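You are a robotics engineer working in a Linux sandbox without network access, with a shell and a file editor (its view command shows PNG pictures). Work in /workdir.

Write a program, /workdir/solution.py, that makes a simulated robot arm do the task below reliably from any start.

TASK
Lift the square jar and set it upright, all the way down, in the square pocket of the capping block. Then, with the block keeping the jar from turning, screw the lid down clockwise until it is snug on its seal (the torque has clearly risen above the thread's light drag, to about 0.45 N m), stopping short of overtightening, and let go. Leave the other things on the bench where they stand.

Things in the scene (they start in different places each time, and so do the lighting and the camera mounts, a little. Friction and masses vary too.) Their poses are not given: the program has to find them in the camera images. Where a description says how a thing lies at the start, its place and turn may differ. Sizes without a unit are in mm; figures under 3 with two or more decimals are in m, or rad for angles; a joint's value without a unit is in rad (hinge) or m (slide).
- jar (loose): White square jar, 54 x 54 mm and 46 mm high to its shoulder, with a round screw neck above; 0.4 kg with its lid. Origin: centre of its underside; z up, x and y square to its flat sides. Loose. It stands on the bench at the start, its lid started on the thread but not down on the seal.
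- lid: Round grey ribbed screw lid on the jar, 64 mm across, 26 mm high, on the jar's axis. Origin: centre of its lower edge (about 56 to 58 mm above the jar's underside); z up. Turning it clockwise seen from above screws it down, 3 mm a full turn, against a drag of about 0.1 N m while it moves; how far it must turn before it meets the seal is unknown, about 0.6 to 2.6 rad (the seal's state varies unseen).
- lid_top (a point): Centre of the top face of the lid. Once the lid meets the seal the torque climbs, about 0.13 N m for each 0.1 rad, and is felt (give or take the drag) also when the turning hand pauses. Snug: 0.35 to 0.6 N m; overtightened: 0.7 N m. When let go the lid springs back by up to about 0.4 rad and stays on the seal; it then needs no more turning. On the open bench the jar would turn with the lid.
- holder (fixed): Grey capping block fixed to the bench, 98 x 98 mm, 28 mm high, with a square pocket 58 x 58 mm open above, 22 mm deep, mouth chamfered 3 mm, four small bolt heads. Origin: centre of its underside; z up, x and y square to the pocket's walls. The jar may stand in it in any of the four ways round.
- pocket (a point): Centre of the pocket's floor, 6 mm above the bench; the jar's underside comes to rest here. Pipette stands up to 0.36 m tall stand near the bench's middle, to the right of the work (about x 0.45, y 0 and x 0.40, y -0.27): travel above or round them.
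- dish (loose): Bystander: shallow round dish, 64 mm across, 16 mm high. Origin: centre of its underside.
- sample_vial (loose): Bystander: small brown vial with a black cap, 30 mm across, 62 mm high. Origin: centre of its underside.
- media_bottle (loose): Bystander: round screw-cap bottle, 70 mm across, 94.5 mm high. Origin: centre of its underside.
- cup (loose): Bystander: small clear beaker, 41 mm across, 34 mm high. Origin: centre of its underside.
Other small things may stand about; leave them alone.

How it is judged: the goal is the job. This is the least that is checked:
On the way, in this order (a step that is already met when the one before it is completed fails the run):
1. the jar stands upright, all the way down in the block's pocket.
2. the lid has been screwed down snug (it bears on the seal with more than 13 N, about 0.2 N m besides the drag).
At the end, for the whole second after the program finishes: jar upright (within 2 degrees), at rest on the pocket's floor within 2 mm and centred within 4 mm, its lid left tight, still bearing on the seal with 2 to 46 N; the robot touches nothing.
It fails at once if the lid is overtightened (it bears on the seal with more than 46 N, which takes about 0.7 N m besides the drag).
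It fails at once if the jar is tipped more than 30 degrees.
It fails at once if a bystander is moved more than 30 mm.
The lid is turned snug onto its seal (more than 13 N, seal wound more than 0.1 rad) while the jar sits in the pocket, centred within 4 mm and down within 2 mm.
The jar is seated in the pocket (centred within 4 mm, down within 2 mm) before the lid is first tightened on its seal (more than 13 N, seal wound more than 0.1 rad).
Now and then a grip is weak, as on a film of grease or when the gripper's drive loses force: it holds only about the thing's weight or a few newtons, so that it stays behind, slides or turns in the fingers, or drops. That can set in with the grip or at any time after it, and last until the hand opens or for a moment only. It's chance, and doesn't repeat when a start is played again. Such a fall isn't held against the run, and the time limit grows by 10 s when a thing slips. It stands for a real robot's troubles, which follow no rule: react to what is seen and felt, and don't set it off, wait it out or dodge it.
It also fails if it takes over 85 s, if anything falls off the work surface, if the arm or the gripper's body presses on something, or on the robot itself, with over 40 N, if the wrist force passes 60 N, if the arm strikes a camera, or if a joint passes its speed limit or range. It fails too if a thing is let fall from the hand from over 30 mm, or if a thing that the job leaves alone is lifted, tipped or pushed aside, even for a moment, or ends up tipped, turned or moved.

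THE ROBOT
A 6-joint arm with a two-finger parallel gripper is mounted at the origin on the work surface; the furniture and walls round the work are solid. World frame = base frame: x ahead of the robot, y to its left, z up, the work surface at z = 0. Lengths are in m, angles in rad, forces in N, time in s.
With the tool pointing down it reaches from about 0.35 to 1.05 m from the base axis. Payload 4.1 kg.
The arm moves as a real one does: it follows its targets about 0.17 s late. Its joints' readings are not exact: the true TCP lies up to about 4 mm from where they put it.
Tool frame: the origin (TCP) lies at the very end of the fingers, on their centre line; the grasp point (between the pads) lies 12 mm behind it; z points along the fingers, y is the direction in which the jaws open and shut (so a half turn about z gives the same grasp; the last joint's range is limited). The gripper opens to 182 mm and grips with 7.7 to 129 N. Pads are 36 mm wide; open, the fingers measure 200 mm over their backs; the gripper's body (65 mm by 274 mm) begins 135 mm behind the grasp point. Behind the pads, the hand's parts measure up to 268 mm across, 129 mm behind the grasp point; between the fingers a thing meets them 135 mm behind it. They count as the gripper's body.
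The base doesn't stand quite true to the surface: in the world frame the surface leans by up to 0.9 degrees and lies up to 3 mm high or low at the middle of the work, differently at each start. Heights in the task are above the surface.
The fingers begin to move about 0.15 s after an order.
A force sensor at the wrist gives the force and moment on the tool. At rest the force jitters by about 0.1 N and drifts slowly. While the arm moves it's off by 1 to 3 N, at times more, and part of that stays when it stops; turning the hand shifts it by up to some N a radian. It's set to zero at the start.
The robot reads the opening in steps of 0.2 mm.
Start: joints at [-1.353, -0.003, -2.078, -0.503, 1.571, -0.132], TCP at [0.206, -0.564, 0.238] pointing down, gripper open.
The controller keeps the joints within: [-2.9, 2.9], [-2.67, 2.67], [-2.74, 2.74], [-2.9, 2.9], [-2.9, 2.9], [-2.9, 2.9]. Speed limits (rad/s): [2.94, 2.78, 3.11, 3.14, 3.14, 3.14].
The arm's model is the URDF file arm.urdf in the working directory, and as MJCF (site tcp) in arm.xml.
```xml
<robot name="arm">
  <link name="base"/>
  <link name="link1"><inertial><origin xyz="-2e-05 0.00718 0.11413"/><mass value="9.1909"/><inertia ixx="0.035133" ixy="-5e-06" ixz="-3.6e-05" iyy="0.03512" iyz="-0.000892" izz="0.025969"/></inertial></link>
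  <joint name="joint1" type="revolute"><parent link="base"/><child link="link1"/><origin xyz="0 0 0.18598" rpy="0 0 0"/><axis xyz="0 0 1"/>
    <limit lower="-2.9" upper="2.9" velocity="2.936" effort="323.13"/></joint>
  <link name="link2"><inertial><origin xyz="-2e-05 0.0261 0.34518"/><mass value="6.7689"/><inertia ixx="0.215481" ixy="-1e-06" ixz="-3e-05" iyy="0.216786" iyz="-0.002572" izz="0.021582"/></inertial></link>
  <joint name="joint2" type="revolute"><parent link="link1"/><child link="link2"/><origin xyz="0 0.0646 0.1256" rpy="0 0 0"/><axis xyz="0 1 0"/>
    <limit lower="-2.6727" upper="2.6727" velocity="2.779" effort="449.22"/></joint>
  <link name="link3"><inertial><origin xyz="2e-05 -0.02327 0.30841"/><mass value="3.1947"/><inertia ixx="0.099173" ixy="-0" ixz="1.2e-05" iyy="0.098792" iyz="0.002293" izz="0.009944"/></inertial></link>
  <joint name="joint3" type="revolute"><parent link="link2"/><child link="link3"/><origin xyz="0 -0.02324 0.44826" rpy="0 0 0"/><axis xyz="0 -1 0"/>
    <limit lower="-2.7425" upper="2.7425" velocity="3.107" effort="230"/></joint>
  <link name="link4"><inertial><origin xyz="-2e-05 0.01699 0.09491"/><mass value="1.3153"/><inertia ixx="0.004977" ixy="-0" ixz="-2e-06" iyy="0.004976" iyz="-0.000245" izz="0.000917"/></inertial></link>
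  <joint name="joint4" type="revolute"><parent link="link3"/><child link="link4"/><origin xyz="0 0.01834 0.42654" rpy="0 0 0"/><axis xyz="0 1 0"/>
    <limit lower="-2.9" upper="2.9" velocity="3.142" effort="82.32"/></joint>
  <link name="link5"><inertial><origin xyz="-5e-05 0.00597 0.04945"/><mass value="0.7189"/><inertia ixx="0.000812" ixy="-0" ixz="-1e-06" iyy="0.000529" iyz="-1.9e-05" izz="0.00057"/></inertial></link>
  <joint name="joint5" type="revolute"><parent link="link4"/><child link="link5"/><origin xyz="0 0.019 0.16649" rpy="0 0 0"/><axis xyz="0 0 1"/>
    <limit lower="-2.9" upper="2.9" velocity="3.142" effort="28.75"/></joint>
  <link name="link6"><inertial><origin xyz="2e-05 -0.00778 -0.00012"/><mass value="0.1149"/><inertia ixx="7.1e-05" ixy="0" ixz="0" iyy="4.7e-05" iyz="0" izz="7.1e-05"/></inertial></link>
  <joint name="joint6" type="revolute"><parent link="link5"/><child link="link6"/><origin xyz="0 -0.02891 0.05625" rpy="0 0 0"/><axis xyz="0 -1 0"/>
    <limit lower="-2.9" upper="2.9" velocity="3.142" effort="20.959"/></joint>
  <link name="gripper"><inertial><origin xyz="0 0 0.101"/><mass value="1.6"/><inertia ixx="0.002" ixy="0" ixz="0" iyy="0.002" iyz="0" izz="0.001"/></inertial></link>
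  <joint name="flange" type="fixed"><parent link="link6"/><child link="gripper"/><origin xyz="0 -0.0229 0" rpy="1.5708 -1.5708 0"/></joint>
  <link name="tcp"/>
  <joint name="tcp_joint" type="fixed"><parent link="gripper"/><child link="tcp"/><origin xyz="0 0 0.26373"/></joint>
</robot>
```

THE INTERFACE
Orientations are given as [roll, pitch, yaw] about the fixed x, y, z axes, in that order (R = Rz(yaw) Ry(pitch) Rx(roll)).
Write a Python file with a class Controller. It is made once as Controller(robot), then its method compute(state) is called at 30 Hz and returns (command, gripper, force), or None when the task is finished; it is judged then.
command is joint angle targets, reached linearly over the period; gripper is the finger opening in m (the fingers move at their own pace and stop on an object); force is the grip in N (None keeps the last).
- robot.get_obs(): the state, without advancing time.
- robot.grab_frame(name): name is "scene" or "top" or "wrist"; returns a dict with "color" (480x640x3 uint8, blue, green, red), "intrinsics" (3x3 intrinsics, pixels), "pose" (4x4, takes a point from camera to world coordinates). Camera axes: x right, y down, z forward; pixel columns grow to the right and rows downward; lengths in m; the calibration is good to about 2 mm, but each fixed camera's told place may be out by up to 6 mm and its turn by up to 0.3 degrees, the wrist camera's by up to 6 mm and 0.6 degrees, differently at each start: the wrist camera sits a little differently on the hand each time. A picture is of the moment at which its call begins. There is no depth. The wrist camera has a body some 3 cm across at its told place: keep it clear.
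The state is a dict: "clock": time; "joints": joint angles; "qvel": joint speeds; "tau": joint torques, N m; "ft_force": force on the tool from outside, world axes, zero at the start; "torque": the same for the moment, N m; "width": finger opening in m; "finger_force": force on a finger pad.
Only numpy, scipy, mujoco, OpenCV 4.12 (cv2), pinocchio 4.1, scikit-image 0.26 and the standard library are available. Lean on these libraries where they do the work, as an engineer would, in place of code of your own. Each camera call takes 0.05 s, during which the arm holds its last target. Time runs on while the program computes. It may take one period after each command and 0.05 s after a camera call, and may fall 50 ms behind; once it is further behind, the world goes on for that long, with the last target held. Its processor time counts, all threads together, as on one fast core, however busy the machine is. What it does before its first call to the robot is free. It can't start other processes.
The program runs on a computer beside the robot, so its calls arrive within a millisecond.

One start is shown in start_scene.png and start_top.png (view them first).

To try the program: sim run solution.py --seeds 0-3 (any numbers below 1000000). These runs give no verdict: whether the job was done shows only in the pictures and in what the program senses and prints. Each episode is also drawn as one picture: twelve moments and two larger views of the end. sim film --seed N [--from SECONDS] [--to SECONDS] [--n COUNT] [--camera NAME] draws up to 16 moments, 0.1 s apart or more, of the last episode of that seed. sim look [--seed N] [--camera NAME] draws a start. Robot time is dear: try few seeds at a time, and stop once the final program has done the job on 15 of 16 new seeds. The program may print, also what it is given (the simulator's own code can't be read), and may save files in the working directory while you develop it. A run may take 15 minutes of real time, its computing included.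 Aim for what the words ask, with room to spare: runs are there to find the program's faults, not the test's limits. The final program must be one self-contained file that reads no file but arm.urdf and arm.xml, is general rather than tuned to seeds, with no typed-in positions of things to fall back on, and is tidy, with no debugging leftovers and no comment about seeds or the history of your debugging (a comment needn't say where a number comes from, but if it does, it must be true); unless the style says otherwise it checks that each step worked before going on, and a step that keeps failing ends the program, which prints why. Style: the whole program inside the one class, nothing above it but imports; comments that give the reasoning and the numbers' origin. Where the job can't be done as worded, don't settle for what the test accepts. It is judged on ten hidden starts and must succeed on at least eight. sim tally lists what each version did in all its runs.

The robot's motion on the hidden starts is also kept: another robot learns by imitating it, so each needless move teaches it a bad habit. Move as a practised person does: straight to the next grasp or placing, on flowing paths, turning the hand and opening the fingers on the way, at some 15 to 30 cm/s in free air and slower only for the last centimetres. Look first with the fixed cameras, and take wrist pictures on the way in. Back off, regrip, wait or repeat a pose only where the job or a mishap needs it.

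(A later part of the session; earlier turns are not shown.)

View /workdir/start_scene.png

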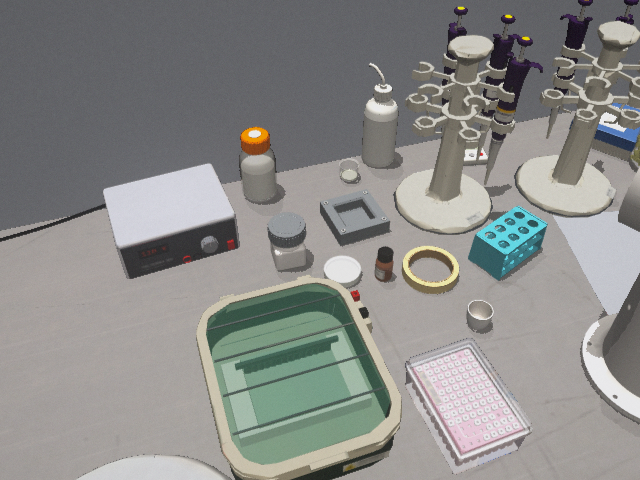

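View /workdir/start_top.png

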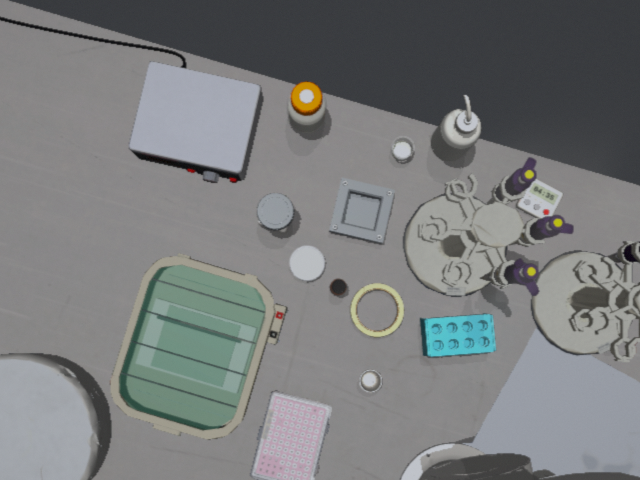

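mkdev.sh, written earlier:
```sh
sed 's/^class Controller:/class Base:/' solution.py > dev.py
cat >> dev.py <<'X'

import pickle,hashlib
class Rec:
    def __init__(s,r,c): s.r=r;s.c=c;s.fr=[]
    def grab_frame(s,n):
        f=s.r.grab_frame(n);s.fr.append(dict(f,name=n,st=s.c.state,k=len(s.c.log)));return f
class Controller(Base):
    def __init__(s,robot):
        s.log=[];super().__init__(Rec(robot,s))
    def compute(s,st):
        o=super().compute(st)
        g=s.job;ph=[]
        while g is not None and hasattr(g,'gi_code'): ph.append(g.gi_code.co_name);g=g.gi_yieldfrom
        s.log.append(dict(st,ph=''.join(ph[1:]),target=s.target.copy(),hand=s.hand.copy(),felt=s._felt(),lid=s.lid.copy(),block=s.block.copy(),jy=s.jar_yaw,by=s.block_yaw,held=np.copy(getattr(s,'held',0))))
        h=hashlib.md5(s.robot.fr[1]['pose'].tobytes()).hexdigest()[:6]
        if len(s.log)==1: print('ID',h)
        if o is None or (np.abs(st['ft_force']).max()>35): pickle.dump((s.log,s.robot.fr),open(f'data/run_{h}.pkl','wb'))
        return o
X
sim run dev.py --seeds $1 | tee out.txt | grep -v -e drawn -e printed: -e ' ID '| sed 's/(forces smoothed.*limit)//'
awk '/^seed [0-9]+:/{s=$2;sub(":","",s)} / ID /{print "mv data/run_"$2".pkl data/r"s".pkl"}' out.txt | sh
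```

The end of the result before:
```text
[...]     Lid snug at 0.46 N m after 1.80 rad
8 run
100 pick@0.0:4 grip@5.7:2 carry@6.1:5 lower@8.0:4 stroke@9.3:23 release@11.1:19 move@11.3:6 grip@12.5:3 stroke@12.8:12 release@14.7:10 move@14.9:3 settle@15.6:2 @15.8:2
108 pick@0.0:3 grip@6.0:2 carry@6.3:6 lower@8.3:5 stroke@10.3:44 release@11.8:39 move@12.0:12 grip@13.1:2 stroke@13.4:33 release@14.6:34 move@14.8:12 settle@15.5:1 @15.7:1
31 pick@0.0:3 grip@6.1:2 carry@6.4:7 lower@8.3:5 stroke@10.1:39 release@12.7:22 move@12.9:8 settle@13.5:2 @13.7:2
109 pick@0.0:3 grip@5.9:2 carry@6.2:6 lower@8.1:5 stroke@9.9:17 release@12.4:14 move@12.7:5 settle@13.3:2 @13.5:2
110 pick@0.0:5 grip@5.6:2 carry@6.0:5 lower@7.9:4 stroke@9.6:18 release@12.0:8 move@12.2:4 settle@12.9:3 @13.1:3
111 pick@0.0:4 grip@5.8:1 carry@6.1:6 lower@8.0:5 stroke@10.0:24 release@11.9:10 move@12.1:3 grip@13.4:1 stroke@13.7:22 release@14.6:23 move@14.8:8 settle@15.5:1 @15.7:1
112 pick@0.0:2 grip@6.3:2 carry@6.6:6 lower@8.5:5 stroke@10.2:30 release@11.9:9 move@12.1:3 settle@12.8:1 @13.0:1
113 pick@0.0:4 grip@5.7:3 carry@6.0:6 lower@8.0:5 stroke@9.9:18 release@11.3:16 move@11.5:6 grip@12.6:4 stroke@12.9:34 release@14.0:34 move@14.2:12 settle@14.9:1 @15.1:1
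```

```bash
cd /workdir && cat -n solution.py | sed -n 1,430p
```

```bash
cd /workdir && cat -n solution.py | sed -n 431,900p; cat mkdev.sh ed.py
```

```text
     1	import cv2
     2	import mujoco
     3	import numpy as np
     4	from scipy.ndimage import gaussian_filter1d, map_coordinates
     5	from scipy.optimize import least_squares
     6	
     7	
     8	class Controller:
     9	    """Stands the jar in the capping block and screws its lid down snug.
    10	
    11	    The lid (64 mm) overhangs the jar's flats (54 mm), so the jar is carried by
    12	    its lid: the thread's drag keeps the two from turning against each other,
    13	    and the same grip goes straight on to screw. The job is one generator that
    14	    yields once per control period. A hand pose is (x, y, z, yaw) of the TCP,
    15	    pointing down. Numbers marked "given" are from the task's description.
    16	    """
    17	
    18	    class Failed(Exception):
    19	        """A step could not be done; the message says why."""
    20	
    21	    DT = 1 / 30
    22	    QUARTER = np.pi / 2
    23	    UP = np.array([0.0, 0.0, 1.0, 0.0])
    24	    CORNERS = np.array([1 + 1j, -1 + 1j, -1 - 1j, 1 - 1j])
    25	    TRIES = 4
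    26	    LID_MATCH = 0.2         # least outline match that passes for the lid
    27	    SLACK = np.add.outer(np.arange(-5, 6), 1j * np.arange(-4, 5)).ravel() * 0.0005
    28	
    29	    # The things (given, unless noted).
    30	    JAR_HALF, SHOULDER = 0.027, 0.046
    31	    LID_R, LID_H, LID_TOP = 0.032, 0.026, 0.083
    32	    RIM_R = 0.031           # the lid's flat top, measured in wrist pictures
    33	    BLOCK_HALF, BLOCK_H, MOUTH_HALF, FLOOR = 0.049, 0.028, 0.031, 0.006
    34	    POCKET = BLOCK_H - FLOOR
    35	    BOLT_HALF, BOLT_Z = 0.0404, 0.030   # bolt heads, measured in pictures
    36	    PITCH = 0.003 / (2 * np.pi)
    37	
    38	    # The furniture to keep clear of.
    39	    STANDS = np.array([[0.40, -0.27], [0.45, 0.0]])     # given
    40	    STAND_R = 0.095         # reach of their arms, measured in the top picture
    41	    OVER_STANDS = 0.40      # 0.36 m tall (given), plus margin
    42	    WALL_HEADING, WALL_DISTANCE = -0.214, 0.650     # its foot in the top picture
    43	    MARGIN = 0.009          # 4 mm the arm may be out, 5 mm the furniture may lean
    44	
    45	    # The hand.
    46	    BODY_HALF = np.array([0.0325, 0.137])   # given: 65 x 274 mm
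    47	    BODY_ROUND = 0.015      # radius of its corners, judged from pictures
    48	    BODY_SPAN = np.array([0.147, 0.25])     # from and to, behind the TCP
    49	    SENSOR = 0.264          # the force sensor, taken to be at the model's flange
    50	    DEPTH = 0.022           # fingertips below the lid's top: most of its 26 mm
    51	    OPEN = 0.082            # 9 mm a side round the lid, slim between neighbours
    52	    SHUT = 0.050            # well under the lid's size, so an empty hand shows
    53	    CARRY_GRIP = 40.0       # ten times the jar's weight, so it does not swing
    54	    TURN_GRIP = 14.0        # for the drag, about 3 N along each pad
    55	
    56	    # The thread.
    57	    SNUG = 0.45             # given
    58	    SEAL_RATE = 1.6         # N m/rad; given 1.3, taken stiffer to err short
    59	    FULL_TURN = 3.1         # 2.6 rad to the seal, 0.3 on it, 0.2 for the jar's play
    60	
    61	    def __init__(self, robot):
    62	        cv2.setNumThreads(1)
    63	        self.robot = robot
    64	        self.model = mujoco.MjModel.from_xml_path("arm.xml")
    65	        self.data = mujoco.MjData(self.model)
    66	        self.state = self.q = self.target = self.hand = self.opening = None
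    67	        self.lean = self.lean_goal = 0.0    # of the hand, away from its camera
    68	        self.senses, self.senses_taken = np.zeros(6), np.zeros(6)   # of the joints' motion
    69	        self.wrenches = []              # force and moment, one row per period
    70	        self.tare = np.zeros(6)
    71	        self.grip = self.CARRY_GRIP
    72	        self.screwing = False
    73	        self.mount = self.mount_fix = self.clutter = self.tall = None
    74	        self.lid = self.block = None    # centres of the lid's top and of the bolts
    75	        self.jar_yaw = self.block_yaw = 0.0
    76	        self.held = None                # the lid's top from the TCP, turned with the hand
    77	        self.yaw_votes = np.zeros(90)   # evidence for each degree of the jar's turn
    78	        self.slack_votes = None         # and for where its foot hangs
    79	        self.outlined = False           # whether the wrist camera has found the block
    80	        self.bolt_sights = []           # (which corner, camera's place, direction)
    81	        self.job = self._job()
    82	
    83	    def compute(self, state):
    84	        self.state = state
    85	        self.hand = self._pose_of(self._fk(state["joints"]))
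    86	        self.wrenches.append(np.r_[state["ft_force"], state["torque"]])
    87	        if self.q is None:
    88	            self.q, self.target = np.array(state["joints"]), self.hand.copy()
    89	            self.opening = state["width"]
    90	        try:
    91	            next(self.job)
    92	        except StopIteration:
    93	            return None
    94	        except self.Failed as why:
    95	            print(f"Giving up: {why}")
    96	            return None
    97	        self.lean += np.clip(self.lean_goal - self.lean, -0.15 * self.DT, 0.15 * self.DT)
    98	        q = self._ik(self.target)
    99	        command, self.q = q + self._unstick(q - self.q), q
   100	        return command, self.opening, self.grip
   101	
   102	    # ------------------------------------------------------------------ the job
   103	
   104	    def _job(self):
   105	        self._calibrate_wrist()
   106	        self._survey()
   107	        route = self._route_over_stands()
   108	        for _ in range(self.TRIES):
   109	            trouble = yield from self._pick(route)
   110	            if not trouble and not self._in_pocket():   # it may have dropped in
   111	                trouble = (yield from self._carry()) or (yield from self._seat())
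   112	            if not trouble:
   113	                break
   114	            print(f"Mishap: {trouble}")
   115	            yield from self._recover()
   116	            route = []
   117	        else:
   118	            raise self.Failed(f"the jar is not in the pocket after {self.TRIES} tries")
   119	        self.screwing = True
   120	        snug = yield from self._screw()
   121	        yield from self._release()
   122	        self.screwing = False
   123	        yield from self._move([self.target + 0.05 * self.UP], slow_start=True)
   124	        yield from self._settle()
   125	        if not snug:
   126	            raise self.Failed("the lid's torque never rose to snug")
   127	
   128	    def _route_over_stands(self):
   129	        """Corners of the way to the jar: up, over both stands, down beyond them."""
   130	        first, last = self.STANDS
   131	        rise = self.target[:2] + 0.3 * (first - self.target[:2])
   132	        away = self.lid[:2] - last
   133	        beyond = last + (self.STAND_R + 0.06) * away / np.linalg.norm(away)
   134	        # The slope ends 0.10 m over the lid, which is above all its neighbours.
   135	        return [np.r_[xy, self.OVER_STANDS] for xy in (rise, last, beyond)] + [self.lid + [0, 0, 0.10]]
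   136	
   137	    def _pick(self, route):
   138	        """Go to the lid, correcting the aim with wrist pictures, and grip it.
   139	
   140	        Like the other steps, it returns what went wrong, or None.
   141	        """
   142	        def grasp():
   143	            return np.r_[self.lid - [0, 0, self._grip_depth()], yaw]
   144	
   145	        self.opening = self.OPEN
   146	        yaw = self._plan_grip(None if route else self.target[3])
   147	        # The hand turns while it travels, and is done before it nears the wall.
   148	        corners = [np.r_[point, yaw] for point in route]
   149	        if route:
   150	            corners[0][3] = 0.85 * self.target[3] + 0.15 * yaw
   151	        elif np.linalg.norm((self.lid - self.hand[:3])[:2]) > 0.008:
   152	            over = max(self.target[2], self.lid[2] + 0.025)
   153	            corners = [np.r_[self.target[:2], over, self.target[3]], np.r_[self.lid[:2], over, yaw]]
   154	        # Fingertip heights over the lid for pictures: the high ones show the
   155	        # block too, and the lowest still leaves time to correct the aim.
   156	        looks = [0.27, 0.18, 0.07] if route else []
   157	        seen = not route
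   158	        for _ in self._move(corners + [grasp()], goal=grasp):
   159	            if looks and self.hand[1] > self.STANDS[1, 1] and self.hand[2] - self.lid[2] < looks[0]:
   160	                looks.pop(0)
   161	                frame = self._wrist_frame()
   162	                self._see_block(frame)
   163	                self.lid[2] = self._bench() + self.LID_TOP
   164	                seen = self._see_jar(frame, 0.012 if seen else 0.025) or seen
   165	                if looks:
   166	                    yaw = self._plan_grip(yaw)
   167	                elif not seen:
   168	                    return "the wrist camera does not see the lid where expected"
   169	            if self._felt()[2] > 12:    # well over the 3 N error in motion
   170	                return "the fingers met something on the way down"
   171	            yield
   172	        if not (yield from self._grip()):
   173	            return "no firm grip on the lid"
   174	        if not self._see_jar(self._wrist_frame(), 0.008):
   175	            return "the lid is not to be seen between the fingers"
   176	        self.held = np.r_[self._turned(self.lid[:2] - self.hand[:2], -self.hand[3]),
   177	                          self.lid[2] - self.hand[2]]
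   178	        return None
   179	
   180	    def _carry(self):
   181	        """Swing the jar in one arc to just over the pocket's mouth, square to it."""
   182	        def over_mouth():
   183	            yaw = start[3] + turn + self._wrap(self.block_yaw - self.jar_yaw - turn)
   184	            foot = (self.held + self._point(self.SLACK[self.slack_votes.argmax()], 0))[:2]
   185	            xy = self.block[:2] - self._turned(foot, yaw)
   186	            return np.r_[xy, self._seat_height() + self.POCKET + 0.007, yaw]
   187	
   188	        start = self.target.copy()
   189	        self.slack_votes = -abs(self.SLACK)
   190	        turns, shares, costs = self._placings(start[3:])
   191	        turn, share = turns[costs.argmin()], shares[costs.argmin()]
   192	        end = over_mouth()
   193	        top = max(self._seat_height() - self.FLOOR + self._carry_height(), start[2] + 0.015)
   194	        corners = [np.r_[start[:2], top, start[3]],
   195	                   np.r_[(start[:2] + end[:2]) / 2, top, start[3] + share * turn],
   196	                   np.r_[end[:2], top, end[3]], end]
   197	        lifted = False
   198	        looks = [0.06, 0.015]       # distances from the pocket for pictures of it
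   199	        for _ in self._move(corners, goal=over_mouth, speed=0.25, blend=0.022,
   200	                            slow_start=True, end_speed=0.02):
   201	            if self.state["width"] < 2 * self.LID_R - 0.006:
   202	                return "the jar slipped out of the fingers"
   203	            if not lifted and self.hand[2] > start[2] + 0.010:
   204	                lifted = True
   205	                if self._see_held(self._wrist_frame(), start[3]) > 0.004 or not self._firm():
   206	                    yield from self._put_back(start)
   207	                    return "the jar slid in the fingers as it was lifted"
   208	            elif lifted and looks and np.linalg.norm((self.hand - over_mouth())[:2]) < looks[0]:
   209	                looks.pop(0)
   210	                frame = self._wrist_frame(holding=True)
   211	                self._see_block(frame)
   212	                self._see_held(frame, start[3])
   213	            if np.linalg.norm(self._felt()[:3]) > 25:
   214	                return "the jar met something on the way"
   215	            yield
   216	        return None
   217	
   218	    def _put_back(self, start):
   219	        """Lower a badly held jar onto the spot it came from, until it stands."""
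   220	        self.target = self.hand.copy()
   221	        for _ in self._move([start], speed=0.04):
   222	            if self._felt()[2] > 3:
   223	                break
   224	            yield
   225	
   226	    def _seat(self):
   227	        """Lower the jar into the pocket, shifting it by feel if it catches."""
   228	        for _ in range(2 * self.TRIES):
   229	            touch = yield from self._lower()
   230	            if touch is None:
   231	                return "the jar slipped in the fingers over the pocket"
   232	            # Caught on the chamfer it would be 19 mm or more too high.
   233	            high = self.hand[2] - self._seat_height()
   234	            if high < 0.009:
   235	                print(f"Jar seated, {1000 * high:+.1f} mm from the expected height")
   236	                self.target[2] = self.hand[2] - 0.0005
   237	                return None
   238	            print("Mishap: the jar caught on the pocket's mouth")
   239	            # The moment about the jar's foot tells which side touched, and which
   240	            # way the mouth twists it: lift off, and move 1.5 mm and a little round.
   241	            moment = self._moment(touch, self.LID_TOP)
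   242	            away = np.array([moment[1], -moment[0]])
   243	            shift = np.r_[0.0015 * away / max(np.linalg.norm(away), 0.015 * touch[2]),
   244	                          0, np.clip(0.3 * moment[2], -0.03, 0.03)]
   245	            self.target[2] = self.hand[2]
   246	            yield from self._move([self.target + shift + 0.018 * self.UP])
   247	        raise self.Failed("the jar will not go into the pocket")
   248	
   249	    def _lower(self):
   250	        """Descend until the jar is stopped; returns the touch's wrench (None: lost hold)."""
   251	        hanging, heights = self._felt(), [np.inf] * 3
   252	        for tick in range(int(6 / self.DT)):
   253	            felt = self._felt()
   254	            heights.append(self.hand[2] - self._seat_height())
   255	            if self.state["width"] < 2 * self.LID_R - 0.006 or heights[-1] < -0.008:
   256	                break
   257	            if felt[2] < -2.5:      # the jar weighs 4 N
   258	                hanging = felt
   259	            if felt[2] > 10 or (felt[2] > 2 and heights[-3] - heights[-1] < 0.0003):
   260	                return felt - hanging
   261	            # The arm is stiff and 0.17 s late, so it goes slowly wherever the
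   262	            # jar may touch: at the mouth, and more so at the floor.
   263	            left = self.target[2] - self._seat_height()
   264	            speed = np.clip(6 * (left - 0.002), 0.009, 0.04)
   265	            if heights[-1] > self.POCKET - 0.002:
   266	                speed = 0.02
   267	            # A joint that has just reversed sticks for up to a second and pulls
   268	            # the hand some 3 mm aside: enter the mouth only when on line.
   269	            error = self.target - self.hand
   270	            if (left > self.POCKET + 0.002 and tick < 1.5 / self.DT
   271	                    and np.linalg.norm(error[:2]) + self.JAR_HALF * abs(error[3]) > 0.001):
   272	                speed = min(speed, 3 * (left - self.POCKET - 0.002))
   273	            self.target[2] -= speed * self.DT
   274	            yield
   275	        return None
   276	
   277	    def _recover(self):
   278	        """Let go and find the jar again, rising for a wider view only if need be."""
   279	        self.target = self.hand.copy()
   280	        yield from self._release()
   281	        for height in (0.0, 0.14, 0.22):
   282	            rise = self._bench() + height - self.target[2]
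   283	            yield from self._move([self.target + max(rise, 0) * self.UP], slow_start=True)
   284	            yield from self._settle()
   285	            if self._refind_jar(self._wrist_frame()):
   286	                return
   287	        raise self.Failed("the jar is not to be seen standing upright")
   288	
   289	    def _screw(self):
   290	        """Turn the lid in strokes as long as the stands allow; True once snug."""
   291	        turned = 0.0
   292	        self.grip = self.TURN_GRIP
   293	        while True:
   294	            start = self.target[3]
   295	            torque = yield from self._stroke(start - min(self._room(start, self.lean)[0], self.FULL_TURN))
   296	            turned += start - self.hand[3]
   297	            # A stroke that ends just short is still well inside 0.35 to 0.6 N m.
   298	            if torque > self.SNUG - 0.03:
   299	                print(f"Lid snug at {torque:.2f} N m after {turned:.2f} rad")
   300	                return True
   301	            if turned > self.TRIES * self.FULL_TURN or self.state["clock"] > 75:
   302	                return False
   303	            # Wind back only as far as the lid can still need; after a slip
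   304	            # that is unknown, so take a generous stroke.
   305	            need = self.FULL_TURN - turned + 0.5 if turned < self.FULL_TURN else 2.0
   306	            back = self.target[3] + min(self._room(self.target[3], self.lean)[1], need)
   307	            axis = self.hand[:2] + self._turned(self.held[:2], self.hand[3])
   308	            height = self.hand[2] + self.held[2] - self.DEPTH
   309	            self.held = np.array([0.0, 0.0, self.DEPTH])
   310	            for _ in range(self.TRIES):
   311	                yield from self._release()
   312	                yield from self._move([np.r_[axis, height, back]])
   313	                if (yield from self._grip()):
   314	                    break
   315	            else:
   316	                return False
   317	
   318	    def _stroke(self, end):
   319	        """Turn clockwise until snug, slipping or at yaw `end`; returns the torque."""
   320	        rate = peak = 0.0
   321	        seal_yaw = None
   322	        for _ in range(int(8 / self.DT)):
   323	            felt = self._felt()
   324	            torque = self._moment(felt, 0.0)[2]
   325	            peak = max(peak, torque)
   326	            if torque >= self.SNUG or self.hand[3] - end < 0.015:
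   327	                break
   328	            if seal_yaw is None and torque > 0.28:      # clearly more than drag
   329	                seal_yaw = self.hand[3]
   330	            # From there the seal is snug within 0.2 rad. A torque that falls,
   331	            # or fails to climb, means the pads are sliding round the lid.
   332	            if not self._firm() or (seal_yaw is not None and (
   333	                    torque < peak - 0.12 or seal_yaw - self.hand[3] > 0.45)):
   334	                print("Mishap: the fingers slid round the lid")
   335	                self.grip = min(self.grip + 6, self.CARRY_GRIP)
   336	                break
   337	            left = max(self.target[3] - end, 0.0)
   338	            rate = min(rate + 5 * self.DT, 1.1, np.sqrt(2 * 5 * left))
   339	            # The hand will still turn through the angle by which it trails its
   340	            # target, so keep that within what the seal has left to give.
   341	            spare = (self.SNUG + 0.06 - torque) / self.SEAL_RATE - (self.hand[3] - self.target[3])
   342	            step = np.clip(min(spare, left), 0.0, rate * self.DT)
   343	            # Turn about the lid's axis, and follow it down the thread: not while
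   344	            # pressing on it, and twice as fast if the jar begins to hang.
   345	            arm = self._turned(self.held[:2], self.target[3])
   346	            sink = self.PITCH * step * np.interp(felt[2], [0, 10], [2, 0])
   347	            self.target += np.r_[arm - self._turned(arm, -step), -sink, -step]
   348	            # Grip no harder than the torque needs (24 N when snug, enough for a
   349	            # friction of 0.3), so the pads give before the stiff arm can strain.
   350	            self.grip = max(self.grip, self.TURN_GRIP + 40 * (torque - 0.2))
   351	            yield
   352	        return torque
   353	
   354	    # ------------------------------------------------------------ hand and touch
   355	
   356	    def _grip(self):
   357	        """Close on the lid; True if the fingers hold something of its size."""
   358	        self.opening = self.SHUT
   359	        firm = 0
   360	        for _ in range(int(1 / self.DT)):
   361	            if self.state["width"] > self.OPEN - 0.004:
   362	                # Last free moment before contact: zero the sensor's drift here.
   363	                self.tare = np.mean(self.wrenches[-4:], axis=0)
   364	            firm = firm + 1 if self._firm() else 0
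   365	            if firm == 3:
   366	                return True
   367	            yield
   368	        return False
   369	
   370	    def _firm(self):
   371	        return (abs(self.state["width"] - 2 * self.LID_R) < 0.004
   372	                and self.state["finger_force"] > self.grip / 2)
   373	
   374	    def _release(self):
   375	        self.opening = self.OPEN
   376	        for _ in range(int(2 / self.DT)):
   377	            if self.state["width"] > 2 * self.LID_R + 0.004:
   378	                return
   379	            yield
   380	        raise self.Failed("the fingers do not open")
   381	
   382	    def _felt(self):
   383	        """Force and moment on the hand from outside, averaged over 0.1 s."""
   384	        return np.mean(self.wrenches[-3:], axis=0) - self.tare
   385	
   386	    def _moment(self, wrench, below):
   387	        """A felt moment, taken about the jar's axis `below` the lid's top."""
   388	        offset = self.held[:2] + [self.SENSOR * self.lean, 0]
   389	        arm = np.r_[self._turned(offset, self.hand[3]), self.held[2] - below - self.SENSOR]
   390	        return wrench[3:] - np.cross(arm, wrench[:3])
   391	
   392	    def _bench(self):
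   393	        return self.block[2] - self.BOLT_Z
   394	
   395	    def _seat_height(self):
   396	        """Height of the TCP when the held jar stands on the pocket's floor."""
   397	        return self._bench() + self.FLOOR + self.LID_TOP - self.held[2]
   398	
   399	    def _in_pocket(self):
   400	        """Whether the lid was last seen where only a seated jar's can be."""
   401	        off = self.lid - np.r_[self.block[:2], self._bench() + self.FLOOR + self.LID_TOP]
   402	        return np.linalg.norm(off[:2]) < 0.006 and off[2] < 0.008
   403	
   404	    # ------------------------------------------------------------------ planning
   405	
   406	    def _gap(self, xy, yaw, lean):
   407	        """Spare room round the lowered hand's body and camera: to stand or wall."""
   408	        core = self.BODY_HALF - self.BODY_ROUND
   409	        camera = self.mount[0, 3] + lean * self.mount[2, 3]
   410	        # The stand's axis and the wall's normal as the hand sees them.
   411	        stand = complex(*(self.STANDS[1] - xy)) * np.exp(-1j * yaw)
   412	        normal = np.exp(1j * (self.WALL_HEADING - yaw))
   413	        wall = self.WALL_DISTANCE - self._turned(xy, -self.WALL_HEADING)[0]
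   414	        gaps = [abs(stand - camera) - self.STAND_R - 0.015, wall - camera * normal.real - 0.015]
   415	        for shift in -lean * self.BODY_SPAN:
   416	            gaps += [np.hypot(np.maximum(abs(stand.real - shift) - core[0], 0),
   417	                              np.maximum(abs(stand.imag) - core[1], 0)) - self.STAND_R - self.BODY_ROUND,
   418	                     wall - shift * normal.real - self.BODY_ROUND
   419	                     - core[0] * abs(normal.real) - core[1] * abs(normal.imag)]
   420	        return np.min(gaps, axis=0) - self.MARGIN
   421	
   422	    def _least_gap(self, start, end, yaw, turn, share=0.5):
   423	        """The least spare room on a straight way with `share` of `turn` done half way."""
   424	        return np.min([self._gap(start + s * (end - start),
   425	                                 yaw + (s + (2 * share - 1) * min(s, 1 - s)) * turn, self.lean_goal)
   426	                       for s in np.linspace(0, 1, 11)], axis=0)
   427	
   428	    @staticmethod
   429	    def _joint1(xy):
   430	        """Joint 1 for the hand at xy; the model's arm is 0.079 m off that axis."""
```

```text
   431	        return np.arctan2(xy[1], xy[0]) - np.arcsin(0.079 / np.hypot(*xy))
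   432	
   433	    def _in_range(self, xy, yaw):
   434	        """Whether joint 6 (2.9 rad, less a margin) can give this yaw at xy."""
   435	        return abs(self._joint1(xy) - yaw) < 2.82
   436	
   437	    def _grip_depth(self):
   438	        """How far the fingertips go down the lid where the jar stands."""
   439	        # Joint 4's housing is 0.223 m behind the hand (model) and juts 0.145 m to
   440	        # the right (pictures). At full depth its underside is level with the near
   441	        # stand's knob, 0.03 m in radius, so over the knob grip only half as deep.
   442	        ahead, left = self._turned(self.lid[:2] - self.STANDS[1], -self._joint1(self.lid[:2]))
   443	        return self.DEPTH / 2 if abs(ahead - 0.223) < 0.06 and left < 0.19 else self.DEPTH
   444	
   445	    def _room(self, yaw, lean):
   446	        """How far the hand over the block can turn from `yaw`: (clockwise, back)."""
   447	        yaws = np.arange(-2 * np.pi, 2 * np.pi, 0.01)
   448	        free = (self._gap(self.block[:2], yaws, lean) > 0) & self._in_range(self.block[:2], yaws)
   449	        ends = yaws[1:][np.diff(free)].reshape(-1, 2)
   450	        if not len(ends):
   451	            return 0 * yaw, 0 * yaw
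   452	        # Take the free span that holds the yaw, or else the nearest one.
   453	        ahead, back = np.subtract.outer(yaw, ends[:, 0]), -np.subtract.outer(yaw, ends[:, 1])
   454	        span = ends[np.minimum(ahead, back).argmax(axis=-1)]
   455	        return yaw - span[..., 0], span[..., 1] - yaw
   456	
   457	    def _placings(self, picks):
   458	        """The ways to turn the jar square to the pocket while it is carried.
   459	
   460	        Returns the turns, the share of each done by half way, and their costs
   461	        for each yaw at the pick. The unit of cost is one regrip while screwing.
   462	        """
   463	        turns = self._wrap(self.block_yaw - self.jar_yaw) + self.QUARTER * np.arange(-2, 3)
   464	        turns, shares = (a.ravel() for a in np.meshgrid(turns, [0.5, 0.0, 1.0]))
   465	        places = picks[:, None] + turns
   466	        gap = self._least_gap(self.lid[:2], self.block[:2], picks[:, None], turns, shares)
   467	        ahead, back = self._room(places, self.lean_goal)
   468	        regrips = np.maximum(self.FULL_TURN - ahead, 0) / np.maximum(ahead + back, 0.1)
   469	        # The moving arm strays about 5 mm more, so that much more room is welcome.
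   470	        return turns, shares, (regrips + 0.15 * abs(turns) + 0.2 * (shares != 0.5)
   471	                               + 2000 * np.maximum(-gap, 0) + 100 * np.maximum(0.005 - gap, 0)
   472	                               + 1000 * ~self._in_range(self.block[:2], places))
   473	
   474	    def _plan_grip(self, planned):
   475	        """Set the lean and return the yaw to grip at: clear all round, few regrips."""
   476	        # Between wall and stand the camera is in the way. The pads hold a round
   477	        # lid just as well with the hand leaning, so lean if that saves regrips.
   478	        leans = np.array([0.0, 0.04, 0.08, 0.12])
   479	        picks = np.arange(-3.0, 3.5, 0.03)
   480	        spans = np.array([sum(self._room(picks, lean)).max() for lean in leans])
   481	        self.lean_goal = leans[np.argmin(self.FULL_TURN / (spans + 0.01) + 15 * leans)]
   482	        costs = self._placings(picks)[2].min(axis=1) + 1000 * ~self._in_range(self.lid[:2], picks)
   483	        # The backs of the open fingertips: 36 mm wide, 9 mm thick (given).
   484	        backs = np.add.outer([-0.018, 0, 0.018], np.array([1j, -1j]) * (self.OPEN / 2 + 0.009))
   485	        spots = complex(*self.lid[:2]) + np.outer(np.exp(1j * picks), backs.ravel())
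   486	        costs += 200 * np.maximum(0.018 - self.clutter(spots).min(axis=1), 0)
   487	        if planned is None:
   488	            # Allow for the fixed cameras' 10 mm; of equal choices take the nearest.
   489	            costs += 50 * np.maximum(0.015 - self._gap(self.lid[:2], picks, self.lean_goal), 0)
   490	            costs += 0.03 * abs(picks - self.target[3])
   491	        else:
   492	            # Near the work, change the yaw little, and not through an obstacle.
   493	            change = picks - planned
   494	            gap = self._least_gap(self.lid[:2], self.lid[:2], planned, change)
   495	            costs += 0.5 * abs(change) + 3 * change ** 2 + 2000 * np.maximum(-gap, 0)
   496	        return picks[costs.argmin()]
   497	
   498	    def _carry_height(self):
   499	        """How high the jar's underside must travel: 20 mm over what is in its way."""
   500	        way = np.linspace(complex(*self.lid[:2]), complex(*self.block[:2]), 30)
   501	        reach = self.JAR_HALF * np.sqrt(2) + 0.010
   502	        if self.tall(way).min() < reach + 0.015:    # the bottle is wider than its cap
   503	            return 0.140 + 0.020                    # its height, cap on, in the pictures
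   504	        if self.clutter(way).min() < reach:
   505	            return 0.062 + 0.020                    # the vial, tallest of the rest
   506	        return self.BLOCK_H + 0.020
   507	
   508	    # -------------------------------------------------------------------- motion
   509	
   510	    def _move(self, corners, goal=None, speed=0.30, blend=0.09, slow_start=False, end_speed=0.0):
   511	        """Run through `corners` without stopping, rounding each over `blend`.
   512	
   513	        `goal`, if given, tells the latest estimate of the last corner; the
   514	        difference is eased in on the way.
   515	        """
   516	        points = np.array([self.target, *corners])
   517	        scale = np.array([1, 1, 1, 0.15])       # 0.3 m/s counts as 2 rad/s
   518	        u = np.linspace(0, 1, 30)[:, None]
   519	        path = [points[:1]]
   520	        for before, corner, after in zip(points, points[1:], points[2:]):
   521	            a, b = (corner + (p - corner) * min(0.5, blend / (np.linalg.norm((p - corner)[:3]) + 1e-9))
   522	                    for p in (before, after))
   523	            path.append((1 - u) ** 2 * a + 2 * u * (1 - u) * corner + u ** 2 * b)
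   524	        path = np.vstack(path + [points[-1:]])
   525	        along = np.r_[0, np.linalg.norm(np.diff(path * scale, axis=0), axis=1).cumsum()]
   526	        if along[-1] < 1e-4:
   527	            return
   528	        s, ds = np.linspace(0, along[-1], int(along[-1] / 0.003) + 5, retstep=True)
   529	        path = self._interp(s, along, path)
   530	        # Speed along the path: a gentle 0.7 m/s2 to start and stop, twice that in bends.
   531	        accel = 0.7
   532	        bend = np.linalg.norm(np.gradient(np.gradient(path * scale, ds, axis=0), ds, axis=0), axis=1)
   533	        v2 = np.minimum(speed ** 2, 2 * accel / (bend + 1e-9))
   534	        if goal:    # arriving at a thing: slow down over the last centimetres
   535	            v2 = np.minimum(v2, (0.025 + 2.5 * (s[-1] - s)) ** 2)
   536	        if slow_start:  # leaving one: a brisk start would pull the hand aside
   537	            v2 = np.minimum(v2, (0.025 + 6 * s) ** 2)
   538	        v2[0], v2[-1] = 0.0, end_speed ** 2
   539	        v = np.sqrt((v2 + 2 * accel * abs(s[:, None] - s)).min(axis=1))
   540	        times = np.r_[0, (2 * ds / (v[1:] + v[:-1])).cumsum()]
   541	        ticks = np.linspace(0, times[-1], int(times[-1] / self.DT) + 2)[1:]
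   542	        eased, shift = np.zeros(4), np.zeros(4)
   543	        for k, pose in enumerate(self._interp(ticks, times, path)):
   544	            if goal:
   545	                gain = max(0.25, 1 / (len(ticks) - k))
   546	                most = 0.15 * self.DT / scale
   547	                eased += np.clip(gain * (goal() - points[-1] - eased), -most, most)
   548	                shift += gain * (eased - shift)
   549	            self.target = pose + shift
   550	            yield
   551	
   552	    def _settle(self):
   553	        """Let the arm, which is 0.17 s late, catch up with its target."""
   554	        for _ in range(6):
   555	            yield
   556	
   557	    def _unstick(self, step):
   558	        """A fading lead for each joint that has just reversed.
   559	
   560	        Friction holds such a joint until its servo is about 0.01 rad behind
   561	        (seen in the joint readings), which pulls the hand up to 6 mm off its path.
   562	        Against the pocket's floor the lead would only become force, so none is given.
   563	        """
   564	        if self.screwing:
   565	            return np.zeros(6)
   566	        self.senses = np.where(abs(step) > 1e-4, np.sign(step), self.senses)
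   567	        self.senses_taken += (self.senses - self.senses_taken) * self.DT / 0.3
   568	        return np.array([0.008, 0.007, 0.009, 0.008, 0, 0]) * (self.senses - self.senses_taken) / 2
   569	
   570	    def _fk(self, q):
   571	        self.data.qpos[:] = q
   572	        mujoco.mj_kinematics(self.model, self.data)
   573	        tcp = np.eye(4)
   574	        tcp[:3, :3], tcp[:3, 3] = self.data.site("tcp").xmat.reshape(3, 3), self.data.site("tcp").xpos
   575	        return tcp
   576	
   577	    def _ik(self, pose):
   578	        """Newton steps from the last command, which is never far off."""
   579	        c, s = np.cos(pose[3]), np.sin(pose[3])
   580	        axes = np.array([[c, s, 0], [s, -c, 0], [0, 0, -1]]) @ cv2.Rodrigues((0, self.lean, 0))[0]
   581	        q, jac = self.q, np.zeros((6, 6))
   582	        for _ in range(3):
   583	            tcp = self._fk(q)
   584	            mujoco.mj_comPos(self.model, self.data)
   585	            mujoco.mj_jacSite(self.model, self.data, jac[:3], jac[3:], self.model.site("tcp").id)
   586	            error = np.r_[pose[:3] - tcp[:3, 3], 0.5 * np.cross(tcp[:3, :3].T, axes).sum(axis=0)]
   587	            q = q + np.linalg.solve(jac, error)
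   588	        return q
   589	
   590	    def _pose_of(self, tcp):
   591	        """The hand pose for a TCP frame, its yaw within half a turn of the target's."""
   592	        near = 0.0 if self.target is None else self.target[3]
   593	        return np.r_[tcp[:3, 3], near + np.angle(complex(*tcp[:2, 0]) * np.exp(-1j * near))]
   594	
   595	    @staticmethod
   596	    def _interp(x, xs, rows):
   597	        return np.column_stack([np.interp(x, xs, column) for column in rows.T])
   598	
   599	    @staticmethod
   600	    def _turned(xy, angle):
   601	        z = complex(*xy) * np.exp(1j * angle)
   602	        return np.array([z.real, z.imag])
   603	
   604	    def _wrap(self, angle):
   605	        """The smallest turn that does the same for a square."""
   606	        return (angle + self.QUARTER / 2) % self.QUARTER - self.QUARTER / 2
   607	
   608	    # ------------------------------------------------------- sight: fixed cameras
   609	
   610	    def _survey(self):
   611	        """Find block, jar and clutter to about 10 mm with the fixed cameras.
   612	
   613	        Block and lid are grey on a grey bench, so they are found by outline.
   614	        """
   615	        top, scene = self.robot.grab_frame("top"), self.robot.grab_frame("scene")
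   616	        # Searched: the bench within reach to the left of the stands, at 2 mm a pixel.
   617	        area = (self.STANDS[1] + [0.10, 0.30], 0.26, 0.002)
   618	        edges = self._edge_field(self._plan_view(top, self.BLOCK_H, *area))
   619	        yaws = np.radians(np.arange(0, 90, 5))
   620	        scores = [self._match_block(edges, yaw, area[2]) for yaw in yaws]
   621	        k, row, col = np.unravel_index(np.argmax(scores), np.shape(scores))
   622	        if scores[k][row, col] < 0.45:
   623	            raise self.Failed("the capping block is not to be seen")
   624	        grid = self._plan_grid(*area)
   625	        self.block, self.block_yaw = self._point(grid[row, col], self.BOLT_Z), yaws[k]
   626	
   627	        # The dish is as round and as wide as the lid, but only the lid's rim is
   628	        # a circle at this height for both cameras (to 24 mm, their joint error).
   629	        view = self._plan_view(top, self.LID_TOP, *area)
   630	        side_view = self._plan_view(scene, self.LID_TOP, *area)
   631	        second = cv2.dilate(self._match_rim(self._edge_field(side_view), area[2]),
   632	                            cv2.getStructuringElement(cv2.MORPH_ELLIPSE, (25, 25)))
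   633	        tint = view / np.median(view, axis=(0, 1))
   634	        colour, light = np.ptp(tint, axis=2), tint.mean(axis=2)
   635	        on_block = abs(grid - complex(*self.block[:2])) < 0.07
   636	        not_grey = cv2.blur(colour + np.maximum(light - 1.3, 0), (21, 21))
   637	        score = self._match_rim(self._edge_field(view), area[2]) * np.maximum(second, 0)
   638	        score -= not_grey + on_block
   639	        if score.max() < 0.1:
   640	            raise self.Failed("the jar is not to be seen")
   641	        centre = grid.flat[score.argmax()]
   642	        self.lid = self._point(centre, self.LID_TOP)
   643	        for frame in (scene, top):
   644	            self._see_jar(frame, 0.026)
   645	
   646	        # Clutter is whatever is coloured, brighter than the bench or darker than
   647	        # a shadow; the one tall bystander, the bottle, has an orange cap.
   648	        others = ~on_block & (abs(grid - centre) > 0.045)
   649	        self.clutter = self._distance_to(grid, others & ((colour > 0.15) | (light > 1.25) | (light < 0.25)))
   650	        self.tall = self._distance_to(grid, tint[..., 2] - tint[..., 0] > 0.8)
   651	
   652	    @staticmethod
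   653	    def _distance_to(grid, mask):
   654	        """A function that tells how far places (x + iy) are from the masked cells."""
   655	        mask = cv2.morphologyEx(mask.astype(np.uint8), cv2.MORPH_OPEN, np.ones((3, 3)))
   656	        cell = abs(grid[0, 1] - grid[0, 0])
   657	        distance = cell * cv2.distanceTransform(1 - mask, cv2.DIST_L2, 5)
   658	
   659	        def lookup(places):
   660	            at = (places - grid[0, 0]) / cell
   661	            return map_coordinates(distance, [at.imag, at.real], order=1, mode="nearest")
   662	        return lookup
   663	
   664	    # -------------------------------------------------------- sight: wrist camera
   665	
   666	    def _calibrate_wrist(self):
   667	        """Find how the camera really sits from the hand's own edges in its picture.
   668	
   669	        Its told pose is out by up to 6 mm and 0.6 degrees; the pocket leaves 2 mm.
   670	        """
   671	        frame = self.robot.grab_frame("wrist")
   672	        told = np.linalg.inv(self._fk(self.state["joints"])) @ frame["pose"]
   673	        image = cv2.GaussianBlur(frame["color"].astype(np.float32), (0, 0), 0.8)
   674	        # Tool frame: the body's lower edge (x as fitted over many pictures),
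   675	        # then the tip and the far side of each pad.
   676	        lines = [((0.0272, -0.04, -0.147), (0.0272, 0.04, -0.147))]
< truncated lines 247-274 >
...   error = np.zeros(6)
   705	        self.mount = camera(error)["pose"]
   706	        self.mount_fix = np.linalg.inv(told) @ self.mount
   707	
   708	    def _wrist_frame(self, holding=False):
   709	        """A wrist picture with its pose corrected, and a mask of what the hand hides."""
   710	        frame = dict(self.robot.grab_frame("wrist"))
   711	        frame["pose"] = frame["pose"] @ self.mount_fix
   712	        frame["hand"] = self._pose_of(frame["pose"] @ np.linalg.inv(self.mount))
   713	        half = self.state["width"] / 2
   714	        solids = [[(x, y, -0.147) for x in (-0.03, 0.029) for y in (-0.137, 0.137)]]
   715	        solids += [[(x, side * (half + y), z) for x in (-0.022, 0.022)
   716	                    for y, z in ((-0.003, 0.003), (0.012, 0.003), (-0.003, -0.141), (0.03, -0.141))]
   717	                   for side in (-1, 1)]
   718	        if holding:
   719	            solids.append([(0.036 * np.cos(a), 0.036 * np.sin(a), z - self.DEPTH)
   720	                           for a in np.arange(12) * np.pi / 6 for z in (0, self.LID_TOP)])
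   721	        frame["hidden"] = np.zeros(frame["color"].shape[:2], np.uint8)
   722	        for solid in solids:
   723	            pixels = self._project(dict(frame, pose=self.mount), np.array(solid))
   724	            hull = cv2.convexHull(np.c_[pixels.real, pixels.imag].astype(np.int32))
   725	            cv2.fillConvexPoly(frame["hidden"], hull, 1)
   726	        return frame
   727	
   728	    def _see_block(self, frame):
   729	        """Update the block's pose from those of its bolt heads that show."""
   730	        if not self.outlined:
   731	            # The outline is coarser than the bolts, but harder to mistake.
   732	            area = (self.block[:2], 0.1, 0.0015)
   733	            grid = self._plan_grid(*area)
   734	            edges = self._edge_field(self._plan_view(frame, self.BLOCK_H, *area), thin=True)
   735	            yaws = self.block_yaw + np.radians(np.arange(-4, 5, 2))
   736	            scores = np.array([self._match_block(edges, yaw, area[2]) for yaw in yaws])
   737	            scores *= abs(grid - complex(*self.block[:2])) < 0.025
   738	            k, row, col = np.unravel_index(scores.argmax(), scores.shape)
   739	            if scores.max() < 0.25:
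   740	                return
   741	            self.block, self.block_yaw = self._point(grid[row, col], self.BOLT_Z), yaws[k]
   742	            self.outlined = True
   743	        bolts = complex(*self.block[:2]) + self.BOLT_HALF * self.CORNERS * np.exp(1j * self.block_yaw)
   744	        pixels = self._project(frame, self._point(bolts, self.block[2]))
   745	        hidden = map_coordinates(frame["hidden"], [pixels.imag, pixels.real], order=0, cval=1)
   746	        shifts = np.array([np.nan if hid else self._find_bolt(frame, bolt)
   747	                           for bolt, hid in zip(bolts, hidden)], complex)
   748	        # Keep the largest group that agrees on where the block is. At first
   749	        # its turn is only known to some 4 degrees, or 6 mm between two bolts.
   750	        agree = abs(shifts[:, None] - shifts) < (0.0025 if self.bolt_sights else 0.007)
   751	        keep = agree[agree.sum(axis=1).argmax()]
   752	        if keep.sum() <= np.isfinite(shifts).sum() / 2:
   753	            return
   754	        pairs = list(zip(self.CORNERS[keep], (bolts + shifts)[keep]))
   755	        eye = frame["pose"][:3, 3]
   756	        self.bolt_sights += [(corner, eye, self._point(place, self.block[2]) - eye)
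   757	                             for corner, place in pairs]
   758	        corners, eyes, sights = map(np.array, zip(*self.bolt_sights))
   759	        sights /= np.linalg.norm(sights, axis=1, keepdims=True)
   760	
   761	        # Fit the pose to all lines of sight so far, each good to about 3 mrad
   762	        # (a pixel); the bench's height is known to about 5 mm beforehand.
   763	        def misfit(pose):
   764	            places = complex(*pose[:2]) + self.BOLT_HALF * corners * np.exp(1j * pose[3])
   765	            rays = self._point(places, pose[2]) - eyes
   766	            rays /= np.linalg.norm(rays, axis=1, keepdims=True)
   767	            return np.r_[(rays - sights).ravel() / 0.003, (pose[2] - self.BOLT_Z) / 0.005,
   768	                         (pose[3] - self.block_yaw) / 0.1]
   769	
   770	        pose = least_squares(misfit, [*self.block, self.block_yaw], loss="soft_l1",
   771	                             f_scale=0.5, x_scale="jac", ftol=1e-4).x
   772	        # The arm's errors change by millimetres as it moves, so the place comes
   773	        # from this picture alone, and only height and turn from them all.
   774	        new = slice(-len(pairs), None)
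   775	        places = eye + sights[new] * (pose[2] - eye[2]) / sights[new, 2:]
   776	        centres = places[:, :2] @ [1, 1j] - self.BOLT_HALF * corners[new] * np.exp(1j * pose[3])
   777	        self.block, self.block_yaw = np.median(self._point(centres, pose[2]), axis=0), pose[3]
   778	
   779	    def _find_bolt(self, frame, expected):
   780	        """The offset of a bolt head from its expected place (up to 7 mm), or nan."""
   781	        # It is a bright ring, 9 mm across, with a dark socket. As a ratio to the
   782	        # median of its surroundings it looks the same in light and in shadow.
   783	        cell, size, reach = 0.0007, 8, 12
   784	        radius = abs(self._plan_grid((0, 0), size * cell, cell))
   785	        pixel = (frame["pose"][2, 3] - self.block[2]) / frame["intrinsics"][0, 0]
   786	        ring = np.float32((radius < 0.0045) - 1.7 * (radius < 0.0018))
   787	        ring = cv2.GaussianBlur(ring, (0, 0), pixel / cell)     # the lens blurs by about a pixel
   788	        grey = self._plan_view(frame, self.block[2], (expected.real, expected.imag),
   789	                               (reach + size) * cell, cell).mean(axis=2)
   790	        ratio = (grey + 1) / (cv2.medianBlur(grey.astype(np.uint8), 23) + np.float32(1))
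   791	        match = cv2.matchTemplate(np.clip(ratio, 0.9, 1.2), ring, cv2.TM_CCOEFF_NORMED)
   792	        offsets = self._plan_grid((0, 0), reach * cell, cell)
   793	        peak = offsets.flat[match.argmax()]
   794	        if match.max() < 0.6 or abs(peak) > 0.007:
   795	            return np.nan
   796	        weights = np.maximum(match - 0.6 * match.max(), 0) * (abs(offsets - peak) < 0.002)
   797	        return np.average(offsets, weights=weights)
   798	
   799	    def _find_lid(self, frame, guess, reach):
   800	        """Look for the lid's top near `guess`, at that height: (its centre, the match)."""
   801	        cell = 0.001
   802	        area = (guess[:2], reach + 0.045, cell)
   803	        grid = self._plan_grid(*area)
   804	        view = cv2.GaussianBlur(self._plan_view(frame, guess[2], *area), (0, 0), 0.8)
   805	        edges = self._edge_field(view, thin=True)
   806	        score = self._match_rim(edges, cell)
   807	        # In the hand's shadow the top's near edge is faint, but the lid's lower
   808	        # edge stands out against the white jar, so its visible arc counts too.
   809	        to_eye = frame["pose"][:3, 3] - guess
   810	        normals = np.exp(2j * np.pi * np.arange(180) / 180)
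   811	        lower = ((to_eye[2] * self.LID_R * normals + self.LID_H * complex(*to_eye[:2]))
   812	                 / (to_eye[2] + self.LID_H))
   813	        shown = abs(lower) > self.RIM_R + 0.003
   814	        if shown.any():
   815	            # The ribbed side between the two edges is darker than top and jar.
   816	            arcs = np.r_[lower[shown], self.RIM_R * normals[shown]]
   817	            brighter = np.r_[normals[shown], -normals[shown]]
   818	            dy, dx = np.gradient(view.mean(axis=2))
   819	            uphill = abs(edges) * np.exp(1j * np.arctan2(dy, dx))
   820	            score += 1.5 * shown.mean() * self._match(uphill, arcs / cell, brighter)
   821	        score = cv2.GaussianBlur(score, (0, 0), 0.6)
   822	        score[abs(grid - complex(*guess[:2])) > reach] = -1
   823	        weights = np.maximum(score - score.max() + 0.1, 0) * (abs(grid - grid.flat[score.argmax()]) < 0.003)
   824	        return self._point(np.average(grid, weights=weights), guess[2]), score.max()
   825	
   826	    def _see_jar(self, frame, reach):
   827	        """Update the standing jar's place and turn; True if its lid was seen."""
   828	        lid, match = self._find_lid(frame, self.lid, reach)
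   829	        if match < self.LID_MATCH:
   830	            return False
   831	        self.lid = lid
   832	        self._vote(self._yaw_evidence(frame, lid))
   833	        return True
   834	
   835	    def _vote(self, evidence):
   836	        """Add evidence on the jar's turn at the pick; newer, closer pictures count more."""
   837	        self.yaw_votes = 0.7 * self.yaw_votes + evidence.max(axis=0)
   838	        self.jar_yaw = np.radians(gaussian_filter1d(self.yaw_votes, 1.0, mode="wrap").argmax())
   839	
   840	    def _yaw_evidence(self, frame, lid, turned=0.0):
   841	        """How many pixels of the jar's edges show, for each slack and degree of turn.
   842	
   843	        The slack is the body's offset (towards the camera, and across) from where
   844	        the lid suggests, as when the jar is a little lower or not quite plumb.
   845	        """
   846	        eye = frame["pose"][:3, 3]
   847	        axis, foot = complex(*lid[:2]), lid[2] - self.LID_TOP
   848	        to_eye = complex(*eye[:2]) - axis
   849	        facing = np.exp(1j * (turned + np.radians(np.arange(360))))[:, None]
   850	        # The part of the picture that holds the jar.
   851	        box = self._project(frame, self._point(axis + 0.04 * self.CORNERS, np.array([[foot], [lid[2]]])))
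   852	        origin = complex(int(box.real.min()), int(box.imag.min()))
   853	        size = (int(np.ptp(box.real)) + 2, int(np.ptp(box.imag)) + 2)
   854	        crop = cv2.warpAffine(frame["color"], np.array([[1, 0, -origin.real], [0, 1, -origin.imag]]),
   855	                              size, borderMode=cv2.BORDER_REPLICATE).astype(np.float32)
   856	        edges = self._edge_field(cv2.GaussianBlur(crop, (0, 0), 0.5), thin=True)
   857	        # Each side has a foot edge, seen if the side faces the camera, and a
   858	        # shoulder edge. Being rounded, they show 5 and 2 mm in (fitted to pictures).
   859	        faces_eye = (to_eye / facing).real > self.JAR_HALF
   860	        offsets = 0.0005 * np.arange(-7, 8)     # of a side, outwards
   861	        votes = np.zeros((len(offsets), 360))
   862	        for z, shown in ((foot + 0.005, faces_eye), (foot + self.SHOULDER - 0.002, True)):
   863	            spots = facing * (self.JAR_HALF + 1j * np.linspace(-0.022, 0.022, 24))
   864	            for level in lid[2] - self.LID_H * np.array([0, 0.5, 1]):   # not behind the lid
   865	                shown = shown & (abs(spots + (to_eye - spots) * (level - z) / (eye[2] - z))
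   866	                                 > self.LID_R + 0.0025)
   867	            pixels = self._project(frame, self._point(axis + spots, z)) - origin
   868	            step = np.gradient(pixels, axis=1)[shown]
   869	            normals = 1j * step / abs(step)
   870	            outwards = (self._project(frame, self._point(axis + spots + 0.001 * facing, z))
   871	                        - origin - pixels)[shown] / 0.001
   872	            for row, at in zip(votes, pixels[shown] + np.outer(offsets, outwards)):
   873	                field = map_coordinates(edges, [at.imag, at.real], order=1)
   874	                row += np.bincount(shown.nonzero()[0], abs(step) * (field / normals ** 2).real, 360)
   875	        # A slack moves each of the four sides outwards by its own share.
   876	        slack = self.SLACK[:, None]
   877	        rows = np.rint(((slack * to_eye / abs(to_eye) / facing.T).real - offsets[0]) / 0.0005)
   878	        votes = np.take_along_axis(votes, rows.astype(int), axis=0)
   879	        return votes.reshape(-1, 4, 90).sum(axis=1) * (1 - (abs(slack) / 0.006) ** 2)
   880	
   881	    def _see_held(self, frame, pick_yaw):
   882	        """Update how the jar hangs in the hand; returns how far it has slid down."""
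   883	        hand, eye = frame["hand"], frame["pose"][:3, 3]
   884	        lid = hand[:3] + np.r_[self._turned(self.held[:2], hand[3]), self.held[2]]
   885	        centre, match = self._find_lid(frame, lid - [0, 0, 0.003], 0.010)
   886	        if match < self.LID_MATCH:
   887	            return 0.0
   888	        # The camera looks from the side: find where its line of sight through
   889	        # the rim's centre meets the jar's axis.
   890	        sight = centre - eye
   891	        slide = lid[2] - eye[2] - sight[2] * ((lid - eye)[:2] @ sight[:2]) / (sight[:2] @ sight[:2])
   892	        if slide > 0.004:
   893	            self.held[2] -= slide
   894	            lid[2] -= slide
   895	            self.yaw_votes *= 0.3       # it may have turned as well
   896	        evidence = self._yaw_evidence(frame, lid, hand[3] - pick_yaw)
   897	        self._vote(evidence)
   898	        self.slack_votes += evidence[:, round(np.degrees(self.jar_yaw))]
   899	        return slide
   900	
sed 's/^class Controller:/class Base:/' solution.py > dev.py
cat >> dev.py <<'X'

import pickle,hashlib
class Rec:
    def __init__(s,r,c): s.r=r;s.c=c;s.fr=[]
    def grab_frame(s,n):
        f=s.r.grab_frame(n);s.fr.append(dict(f,name=n,st=s.c.state,k=len(s.c.log)));return f
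class Controller(Base):
    def __init__(s,robot):
        s.log=[];super().__init__(Rec(robot,s))
    def compute(s,st):
        o=super().compute(st)
        g=s.job;ph=[]
        while g is not None and hasattr(g,'gi_code'): ph.append(g.gi_code.co_name);g=g.gi_yieldfrom
        s.log.append(dict(st,ph=''.join(ph[1:]),target=s.target.copy(),hand=s.hand.copy(),felt=s._felt(),lid=s.lid.copy(),block=s.block.copy(),jy=s.jar_yaw,by=s.block_yaw,held=np.copy(getattr(s,'held',0))))
        h=hashlib.md5(s.robot.fr[1]['pose'].tobytes()).hexdigest()[:6]
        if len(s.log)==1: print('ID',h)
        if o is None: pickle.dump((s.log,s.robot.fr),open(f'data/run_{h}.pkl','wb'))
        with open(f'data/tick_{h}.txt','a') as f: f.write(' '.join('%.4f'%v for v in (st['clock'],*s.hand,*st['joints'],*st['tau'][:4],*st['ft_force']))+' '+s.log[-1]['ph']+chr(10))
        return o
X
rm -f data/tick*; sim run dev.py --seeds $1 | tee out.txt | grep -v -e drawn -e printed: -e ' ID '| sed 's/(forces smoothed.*limit)//'
awk '/^seed [0-9]+:/{s=$2;sub(":","",s)} / ID /{print "mv data/run_"$2".pkl data/r"s".pkl"}' out.txt | sh
def sub(*pairs):
    s=open('solution.py').read()
    for a,b in zip(pairs[::2],pairs[1::2]):
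        if isinstance(a,tuple):
            i=s.index(a[0]);j=s.index(a[1],i);s=s[:i]+b+s[j:]
        else:
            assert s.count(a)==1,(s.count(a),a);s=s.replace(a,b)
    open('solution.py','w').write(s)
```

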